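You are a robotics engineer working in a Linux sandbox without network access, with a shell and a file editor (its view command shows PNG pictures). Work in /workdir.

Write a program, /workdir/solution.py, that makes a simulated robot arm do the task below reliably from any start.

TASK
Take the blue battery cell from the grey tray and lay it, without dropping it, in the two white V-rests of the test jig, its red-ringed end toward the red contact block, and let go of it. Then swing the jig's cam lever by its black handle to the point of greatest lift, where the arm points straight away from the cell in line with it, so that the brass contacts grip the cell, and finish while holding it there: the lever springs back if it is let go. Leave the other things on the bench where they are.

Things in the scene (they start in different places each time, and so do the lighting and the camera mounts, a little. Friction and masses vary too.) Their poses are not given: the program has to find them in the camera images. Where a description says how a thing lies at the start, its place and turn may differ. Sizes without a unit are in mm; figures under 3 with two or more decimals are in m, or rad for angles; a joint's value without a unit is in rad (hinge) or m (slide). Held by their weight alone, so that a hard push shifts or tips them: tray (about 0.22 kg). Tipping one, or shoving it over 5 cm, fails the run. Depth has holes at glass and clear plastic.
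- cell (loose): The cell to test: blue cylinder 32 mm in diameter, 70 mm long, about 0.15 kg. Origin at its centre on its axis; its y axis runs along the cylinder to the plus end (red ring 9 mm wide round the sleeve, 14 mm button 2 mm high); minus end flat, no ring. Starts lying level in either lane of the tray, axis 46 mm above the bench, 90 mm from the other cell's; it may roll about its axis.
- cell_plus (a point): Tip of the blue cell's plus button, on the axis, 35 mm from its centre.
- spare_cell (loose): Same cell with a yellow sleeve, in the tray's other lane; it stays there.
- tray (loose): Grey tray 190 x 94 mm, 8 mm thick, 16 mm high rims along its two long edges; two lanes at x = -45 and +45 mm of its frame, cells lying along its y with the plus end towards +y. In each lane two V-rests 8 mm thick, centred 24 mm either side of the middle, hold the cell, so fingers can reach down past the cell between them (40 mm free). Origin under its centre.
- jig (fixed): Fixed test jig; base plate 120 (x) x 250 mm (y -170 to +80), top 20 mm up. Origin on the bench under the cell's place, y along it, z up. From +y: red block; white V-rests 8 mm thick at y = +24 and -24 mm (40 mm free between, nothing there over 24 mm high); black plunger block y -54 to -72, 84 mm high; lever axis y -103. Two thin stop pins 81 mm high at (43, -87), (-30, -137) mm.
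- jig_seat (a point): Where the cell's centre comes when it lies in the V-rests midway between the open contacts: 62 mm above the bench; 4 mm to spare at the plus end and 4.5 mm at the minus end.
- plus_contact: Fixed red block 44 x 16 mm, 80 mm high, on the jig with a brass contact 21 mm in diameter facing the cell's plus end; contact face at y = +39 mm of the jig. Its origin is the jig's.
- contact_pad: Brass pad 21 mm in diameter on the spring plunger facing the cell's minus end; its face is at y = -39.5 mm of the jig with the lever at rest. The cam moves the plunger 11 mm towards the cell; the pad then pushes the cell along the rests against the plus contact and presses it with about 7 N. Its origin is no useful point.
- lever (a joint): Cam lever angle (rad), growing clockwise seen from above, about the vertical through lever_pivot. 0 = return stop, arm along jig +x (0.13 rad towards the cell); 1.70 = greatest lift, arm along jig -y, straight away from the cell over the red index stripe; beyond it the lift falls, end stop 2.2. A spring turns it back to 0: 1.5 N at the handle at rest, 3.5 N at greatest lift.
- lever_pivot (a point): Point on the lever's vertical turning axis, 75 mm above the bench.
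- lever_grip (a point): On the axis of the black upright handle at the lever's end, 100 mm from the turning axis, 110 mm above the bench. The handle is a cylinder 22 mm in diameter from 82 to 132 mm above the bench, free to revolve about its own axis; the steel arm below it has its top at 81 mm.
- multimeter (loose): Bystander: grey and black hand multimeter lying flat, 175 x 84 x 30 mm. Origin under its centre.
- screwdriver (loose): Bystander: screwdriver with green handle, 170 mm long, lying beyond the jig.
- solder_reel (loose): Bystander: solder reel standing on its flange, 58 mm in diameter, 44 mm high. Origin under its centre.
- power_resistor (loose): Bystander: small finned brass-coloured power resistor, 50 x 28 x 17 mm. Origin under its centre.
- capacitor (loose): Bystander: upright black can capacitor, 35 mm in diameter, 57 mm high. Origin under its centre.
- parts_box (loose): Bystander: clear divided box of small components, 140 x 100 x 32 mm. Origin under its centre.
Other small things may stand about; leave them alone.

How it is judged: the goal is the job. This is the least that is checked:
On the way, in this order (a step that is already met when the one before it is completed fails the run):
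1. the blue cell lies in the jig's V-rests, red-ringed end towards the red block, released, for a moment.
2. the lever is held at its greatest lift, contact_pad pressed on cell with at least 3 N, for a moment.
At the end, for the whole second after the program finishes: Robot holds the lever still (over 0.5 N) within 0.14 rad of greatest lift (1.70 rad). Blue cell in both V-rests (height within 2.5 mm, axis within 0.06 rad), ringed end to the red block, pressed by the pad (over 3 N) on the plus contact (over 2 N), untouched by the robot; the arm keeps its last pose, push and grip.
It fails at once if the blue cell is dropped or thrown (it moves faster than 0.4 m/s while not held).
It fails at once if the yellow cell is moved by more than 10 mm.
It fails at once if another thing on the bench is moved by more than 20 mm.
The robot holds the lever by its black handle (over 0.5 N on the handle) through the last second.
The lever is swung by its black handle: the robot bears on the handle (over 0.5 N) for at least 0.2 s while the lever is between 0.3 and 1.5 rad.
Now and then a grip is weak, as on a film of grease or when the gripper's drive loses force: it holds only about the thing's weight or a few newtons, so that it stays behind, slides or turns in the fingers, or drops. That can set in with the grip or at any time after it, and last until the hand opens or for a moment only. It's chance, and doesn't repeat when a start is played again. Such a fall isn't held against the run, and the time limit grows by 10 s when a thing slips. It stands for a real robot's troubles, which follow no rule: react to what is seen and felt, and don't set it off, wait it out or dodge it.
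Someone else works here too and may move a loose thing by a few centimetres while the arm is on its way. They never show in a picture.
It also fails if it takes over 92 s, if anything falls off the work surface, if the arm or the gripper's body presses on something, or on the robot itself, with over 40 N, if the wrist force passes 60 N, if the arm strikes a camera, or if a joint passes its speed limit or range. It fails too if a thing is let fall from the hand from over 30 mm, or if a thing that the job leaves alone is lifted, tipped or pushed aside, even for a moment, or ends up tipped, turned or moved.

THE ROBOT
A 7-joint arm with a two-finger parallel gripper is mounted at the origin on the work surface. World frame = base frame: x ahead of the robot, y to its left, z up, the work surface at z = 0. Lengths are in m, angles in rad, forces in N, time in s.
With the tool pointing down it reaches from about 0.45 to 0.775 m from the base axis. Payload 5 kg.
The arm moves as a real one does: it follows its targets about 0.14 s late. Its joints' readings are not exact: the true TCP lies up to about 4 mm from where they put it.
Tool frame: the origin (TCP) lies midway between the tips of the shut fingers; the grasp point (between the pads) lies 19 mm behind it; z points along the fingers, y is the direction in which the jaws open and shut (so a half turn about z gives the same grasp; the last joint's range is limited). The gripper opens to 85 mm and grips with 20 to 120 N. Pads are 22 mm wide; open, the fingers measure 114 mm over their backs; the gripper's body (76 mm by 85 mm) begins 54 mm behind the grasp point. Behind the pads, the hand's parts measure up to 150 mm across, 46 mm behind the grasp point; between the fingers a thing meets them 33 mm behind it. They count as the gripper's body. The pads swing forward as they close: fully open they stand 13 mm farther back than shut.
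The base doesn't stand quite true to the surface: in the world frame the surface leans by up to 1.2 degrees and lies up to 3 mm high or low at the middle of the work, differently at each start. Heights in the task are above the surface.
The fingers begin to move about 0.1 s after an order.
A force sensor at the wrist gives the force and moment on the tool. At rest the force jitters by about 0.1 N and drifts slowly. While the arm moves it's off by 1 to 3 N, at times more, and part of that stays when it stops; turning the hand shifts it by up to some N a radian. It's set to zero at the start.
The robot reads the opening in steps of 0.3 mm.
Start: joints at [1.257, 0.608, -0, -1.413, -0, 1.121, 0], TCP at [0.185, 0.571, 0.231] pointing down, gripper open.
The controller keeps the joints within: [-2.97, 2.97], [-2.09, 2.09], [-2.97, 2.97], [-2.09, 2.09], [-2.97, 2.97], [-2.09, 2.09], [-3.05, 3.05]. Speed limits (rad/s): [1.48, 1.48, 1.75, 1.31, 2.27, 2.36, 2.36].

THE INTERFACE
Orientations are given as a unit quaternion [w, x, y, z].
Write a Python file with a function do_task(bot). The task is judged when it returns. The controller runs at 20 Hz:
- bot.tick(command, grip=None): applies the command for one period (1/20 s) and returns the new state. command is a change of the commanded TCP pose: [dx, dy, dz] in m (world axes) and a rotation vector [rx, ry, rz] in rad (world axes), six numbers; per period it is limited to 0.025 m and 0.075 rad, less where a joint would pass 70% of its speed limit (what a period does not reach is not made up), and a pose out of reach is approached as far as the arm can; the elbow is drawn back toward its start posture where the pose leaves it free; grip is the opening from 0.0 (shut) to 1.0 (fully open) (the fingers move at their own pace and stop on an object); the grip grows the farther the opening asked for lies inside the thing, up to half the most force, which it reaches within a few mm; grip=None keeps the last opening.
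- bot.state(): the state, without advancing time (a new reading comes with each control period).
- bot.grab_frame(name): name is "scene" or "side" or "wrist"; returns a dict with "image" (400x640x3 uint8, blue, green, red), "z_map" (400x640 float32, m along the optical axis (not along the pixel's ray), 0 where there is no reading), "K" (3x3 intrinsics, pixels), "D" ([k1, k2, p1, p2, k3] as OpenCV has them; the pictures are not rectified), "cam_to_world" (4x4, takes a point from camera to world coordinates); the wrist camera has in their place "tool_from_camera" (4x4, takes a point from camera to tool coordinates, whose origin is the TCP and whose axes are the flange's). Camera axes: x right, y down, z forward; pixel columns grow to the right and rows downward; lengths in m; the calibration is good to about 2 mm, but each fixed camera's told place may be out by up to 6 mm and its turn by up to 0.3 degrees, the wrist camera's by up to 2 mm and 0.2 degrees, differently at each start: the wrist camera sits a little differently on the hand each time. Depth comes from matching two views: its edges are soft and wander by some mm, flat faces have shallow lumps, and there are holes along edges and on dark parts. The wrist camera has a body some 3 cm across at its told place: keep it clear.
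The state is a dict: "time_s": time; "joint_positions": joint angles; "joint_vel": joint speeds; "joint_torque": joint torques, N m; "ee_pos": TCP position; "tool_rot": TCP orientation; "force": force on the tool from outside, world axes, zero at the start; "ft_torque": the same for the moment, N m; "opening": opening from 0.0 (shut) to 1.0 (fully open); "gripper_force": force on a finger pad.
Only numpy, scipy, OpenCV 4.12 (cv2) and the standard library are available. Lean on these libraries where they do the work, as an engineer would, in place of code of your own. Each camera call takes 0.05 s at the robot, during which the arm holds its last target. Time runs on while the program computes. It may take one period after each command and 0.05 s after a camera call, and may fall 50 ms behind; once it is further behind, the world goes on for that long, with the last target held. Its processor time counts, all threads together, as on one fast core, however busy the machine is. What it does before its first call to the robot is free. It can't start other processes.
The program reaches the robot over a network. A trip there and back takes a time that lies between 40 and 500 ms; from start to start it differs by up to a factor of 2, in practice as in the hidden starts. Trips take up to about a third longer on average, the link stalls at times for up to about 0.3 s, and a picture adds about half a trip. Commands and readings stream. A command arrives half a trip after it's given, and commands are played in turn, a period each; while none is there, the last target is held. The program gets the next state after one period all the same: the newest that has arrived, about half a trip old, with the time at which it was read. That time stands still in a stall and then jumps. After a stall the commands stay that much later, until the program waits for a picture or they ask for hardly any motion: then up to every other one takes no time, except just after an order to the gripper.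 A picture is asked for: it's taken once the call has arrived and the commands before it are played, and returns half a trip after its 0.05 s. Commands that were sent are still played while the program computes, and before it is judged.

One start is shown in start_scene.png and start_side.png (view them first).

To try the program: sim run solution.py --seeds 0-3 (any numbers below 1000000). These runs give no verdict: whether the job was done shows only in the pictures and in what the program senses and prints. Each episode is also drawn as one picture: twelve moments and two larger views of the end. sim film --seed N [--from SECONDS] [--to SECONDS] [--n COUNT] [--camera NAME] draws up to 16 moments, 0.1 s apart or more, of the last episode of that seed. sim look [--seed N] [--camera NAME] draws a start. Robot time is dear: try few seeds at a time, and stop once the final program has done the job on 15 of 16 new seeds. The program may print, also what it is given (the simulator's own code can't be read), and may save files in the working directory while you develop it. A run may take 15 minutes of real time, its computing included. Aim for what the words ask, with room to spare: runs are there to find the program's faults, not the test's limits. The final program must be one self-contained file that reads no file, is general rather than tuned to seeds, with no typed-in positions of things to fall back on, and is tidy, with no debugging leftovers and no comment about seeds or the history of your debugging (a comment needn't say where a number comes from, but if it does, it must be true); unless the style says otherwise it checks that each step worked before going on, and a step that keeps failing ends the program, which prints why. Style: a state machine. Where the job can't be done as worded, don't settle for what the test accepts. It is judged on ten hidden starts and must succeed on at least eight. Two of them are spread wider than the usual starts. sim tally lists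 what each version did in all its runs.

View /workdir/start_scene.png

View /workdir/start_side.png

```bash
cd /workdir; ls -la; sim --help; sim run --help; sim look --help; sim film --help; nproc; python3 -V
```

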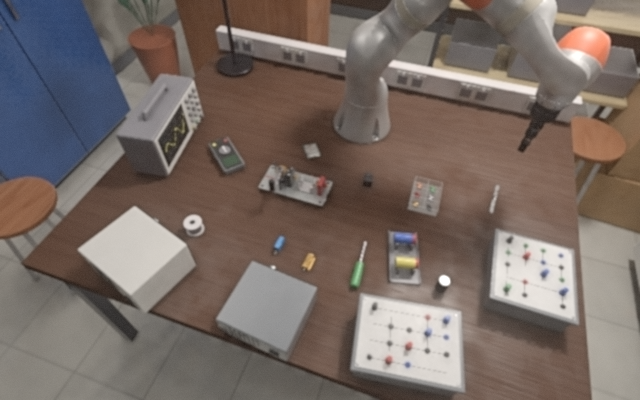

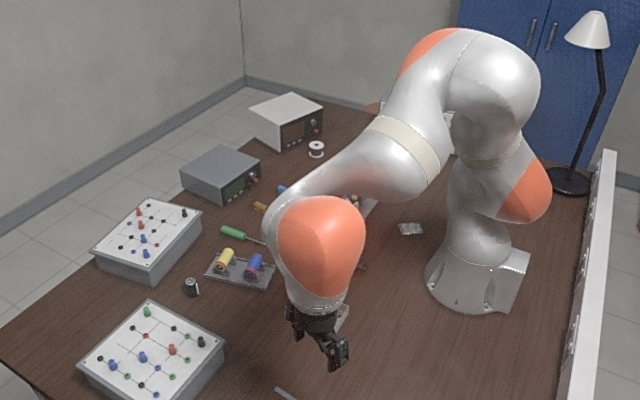

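```text
total 704
drwxr-xr-x  3 agent agent   4096 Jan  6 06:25 .
drwxr-xr-x 23 root  root    4096 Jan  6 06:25 ..
drwxr-xr-x  2 agent agent   4096 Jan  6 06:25 pics
-rw-r--r--  1 agent agent 334210 Jan  1  1970 start_scene.png
-rw-r--r--  1 agent agent 370399 Jan  1  1970 start_side.png
usage: sim [-h] {run,look,film,tally} ...

positional arguments:
  {run,look,film,tally}

options:
  -h, --help            show this help message and exit
usage: sim run [-h] [--seeds SEEDS] [--film] program

positional arguments:
  program

options:
  -h, --help     show this help message and exit
  --seeds SEEDS
  --film
usage: sim look [-h] [--seed SEED] [--camera CAMERA]

options:
  -h, --help       show this help message and exit
  --seed SEED
  --camera CAMERA
usage: sim film [-h] [--seed SEED] [--from START] [--to STOP] [--n N]
                [--camera CAMERA]

options:
  -h, --help       show this help message and exit
  --seed SEED
  --from START
  --to STOP
  --n N
  --camera CAMERA
4
Python 3.13.15
```

```bash
cd /workdir; for s in 0 1 2 3 4 5 6 7; do sim look --seed $s --camera scene; done; sim look --seed 0 --camera wrist; ls pics; python3 -c "import cv2,scipy,numpy;print(cv2.__version__,scipy.__version__,numpy.__version__)"; pip list 2>/dev/null
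```

```text
picture: /workdir/pics/look_1.png
picture: /workdir/pics/look_2.png
picture: /workdir/pics/look_3.png
picture: /workdir/pics/look_4.png
picture: /workdir/pics/look_5.png
picture: /workdir/pics/look_6.png
picture: /workdir/pics/look_7.png
picture: /workdir/pics/look_8.png
picture: /workdir/pics/look_9.png
look_1.png
look_2.png
look_3.png
look_4.png
look_5.png
look_6.png
look_7.png
look_8.png
look_9.png
4.12.0 1.16.1 2.3.5
```

```bash
cd /workdir; python3 -c "
import cv2,numpy as np
I=[cv2.imread(f'pics/look_{i}.png') for i in range(1,10)]
print([i.shape for i in I])
cv2.imwrite('m.png',np.vstack([np.hstack(I[k:k+3]) for k in (0,3,6)]))"
```

View /workdir/m.png

```text
[(400, 640, 3), (400, 640, 3), (400, 640, 3), (400, 640, 3), (400, 640, 3), (400, 640, 3), (400, 640, 3), (400, 640, 3), (400, 640, 3)]
```

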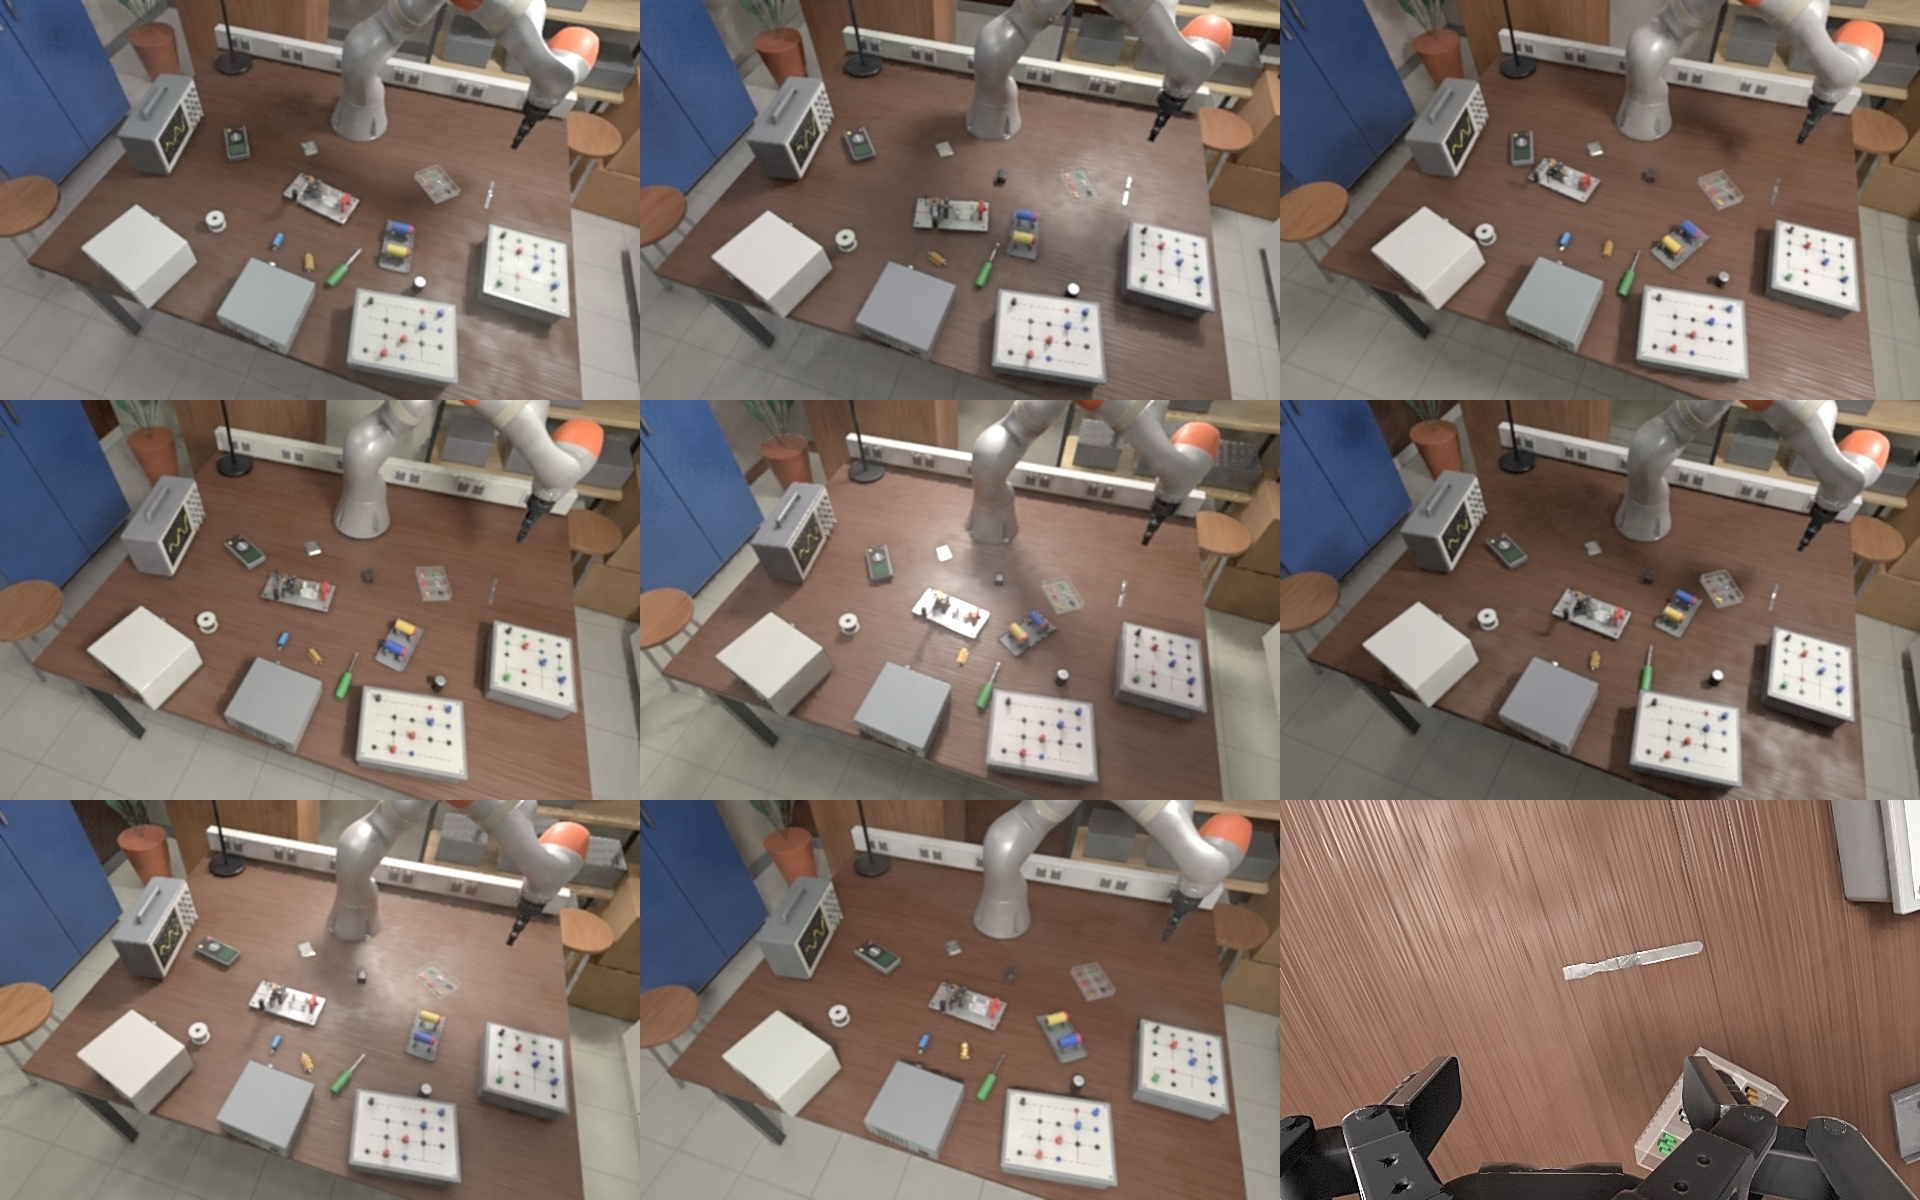

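```bash
cd /workdir; mkdir -p d; cat > ex0.py <<'E'
import numpy as np, pickle, time
def do_task(bot):
    s=bot.state(); print(s)
    out={}
    for n in ("scene","side","wrist"):
        f=bot.grab_frame(n); out[n]=f
        print(n,{k:v for k,v in f.items() if k not in("image","z_map")}, bot.state()['time_s'])
    out['s']=s
    pickle.dump(out,open('d/ex0.pkl','wb'))
    print([a for a in dir(bot) if not a.startswith('_')])
E
sim run ex0.py --seeds 0
```

```text
seed 0: ran (2.58 s)
  peaks (forces smoothed over 0.04 s; joint_speed as a share of its limit): {'wrist_N': 0.04, 'joint_speed': 0.0}
  printed:
    {'time_s': 0.0, 'joint_positions': array([ 1.25699361e+00,  6.07796603e-01,  1.20715261e-05, -1.41319728e+00,
            4.63225178e-08,  1.12058323e+00,  1.19238832e-05]), 'joint_vel': array([-6.93916621e-04,  1.26027818e-04, -5.02886424e-04, -1.23452821e-05,
            1.78439549e-04,  2.85019760e-04,  1.25223484e-04]), 'joint_torque': array([-2.59522002e-01, -5.85824724e+01, -5.26461990e-01,  2.37938960e+01,
           -6.53745172e-01,  2.96351948e-02,  1.94773720e-02]), 'ee_pos': array([0.18519847, 0.57069671, 0.23132411]), 'tool_rot': array([-7.37375494e-06,  8.08912792e-01,  5.87928648e-01,  4.24710607e-06]), 'force': array([0., 0., 0.]), 'ft_torque': array([-0.0015548 , -0.0010057 , -0.00233867]), 'gripper_force': 0.0, 'opening': 1.0014754098360654}
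    scene {'K': array([[396.43805735,   0.        , 314.98965488],
           [  0.        , 396.43805735, 199.56054254],
           [  0.        ,   0.        ,   1.        ]]), 'D': array([0.02345994, 0.        , 0.        , 0.        , 0.        ]), 'cam_to_world': array([[-0.32650864,  0.74583029, -0.58062836,  1.31481387],
           [ 0.94502823,  0.26910685, -0.18575021,  0.23745869],
           [ 0.01771294, -0.60935924, -0.79269639,  1.17332656],
           [ 0.        ,  0.        ,  0.        ,  1.        ]])} 0.2667
    side {'K': array([[473.38740452,   0.        , 308.8487087 ],
           [  0.        , 473.38740452, 203.84973534],
           [  0.        ,   0.        ,   1.        ]]), 'D': array([-0.05179659,  0.        ,  0.        ,  0.        ,  0.        ]), 'cam_to_world': array([[-0.86253504, -0.30783073,  0.40158877, -0.07673378],
           [-0.50589756,  0.50887247, -0.69650302,  1.02802165],
           [ 0.01004757, -0.80392104, -0.59465116,  0.99305001],
           [ 0.        ,  0.        ,  0.        ,  1.        ]])} 0.7
    wrist {'K': array([[372.61302229,   0.        , 319.08325663],
           [  0.        , 372.61302229, 197.79755864],
           [  0.        ,   0.        ,   1.        ]]), 'D': array([-0.05671775,  0.        ,  0.        ,  0.        ,  0.        ]), 'tool_from_camera': array([[-1.78070415e-04, -9.66098016e-01, -2.58175504e-01,
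             6.55543609e-02],
           [ 9.99999892e-01, -6.09536216e-05, -4.61636448e-04,
             1.07275077e-02],
           [ 4.30249325e-04, -2.58175559e-01,  9.66097923e-01,
            -1.42196923e-01],
           [ 0.00000000e+00,  0.00000000e+00,  0.00000000e+00,
             1.00000000e+00]])} 1.1583
    ['IKError', 'grab_frame', 'state', 'tick']
1 run
```

```bash
cd /workdir; cat > u.py <<'E'
import numpy as np, cv2, pickle
from scipy.spatial.transform import Rotation as R
def cloud(f,T):
    h,w=f['z_map'].shape
    uv=np.stack(np.meshgrid(np.arange(w),np.arange(h)),-1).reshape(-1,1,2).astype(np.float64)
    r=cv2.undistortPoints(uv,f['K'],f['D']).reshape(h,w,2)
    P=np.dstack([r,np.ones((h,w))])*f['z_map'][...,None]
    return P@T[:3,:3].T+T[:3,3]
def pose(s):
    T=np.eye(4);T[:3,:3]=R.from_quat(s['tool_rot'],scalar_first=True).as_matrix();T[:3,3]=s['ee_pos'];return T
def hm(P,z,lo=-.01,hi=.14):
    c=cv2.applyColorMap(np.clip((P[...,2]-lo)/(hi-lo)*255,0,255).astype(np.uint8),cv2.COLORMAP_TURBO);c[z==0]=0;return c
E
python3 -c "
from u import *
o=pickle.load(open('d/ex0.pkl','rb'))
f=o['scene'];P=cloud(f,f['cam_to_world'])
a=np.vstack([f['image'][140:300,250:470],hm(P,f['z_map'])[140:300,250:470]])
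a=cv2.resize(a,None,fx=4,fy=4,interpolation=cv2.INTER_NEAREST)
print(P[198,322],P[228,400],P[205,345])
f=o['wrist'];P=cloud(f,pose(o['s'])@f['tool_from_camera'])
g=o['side'];Q=cloud(g,g['cam_to_world'])
b=np.vstack([hm(P,f['z_map'],-.01,.01),hm(P,f['z_map'],0,.35),hm(Q,g['z_map']),np.zeros((80,640,3),np.uint8)])
cv2.imwrite('m.png',np.hstack([a,b]))
"
```

View /workdir/m.png

```text
[ 0.47258803 -0.00562978  0.04435572] [0.52259465 0.28513761 0.06873486] [0.48650797 0.08361748 0.06023917]
```

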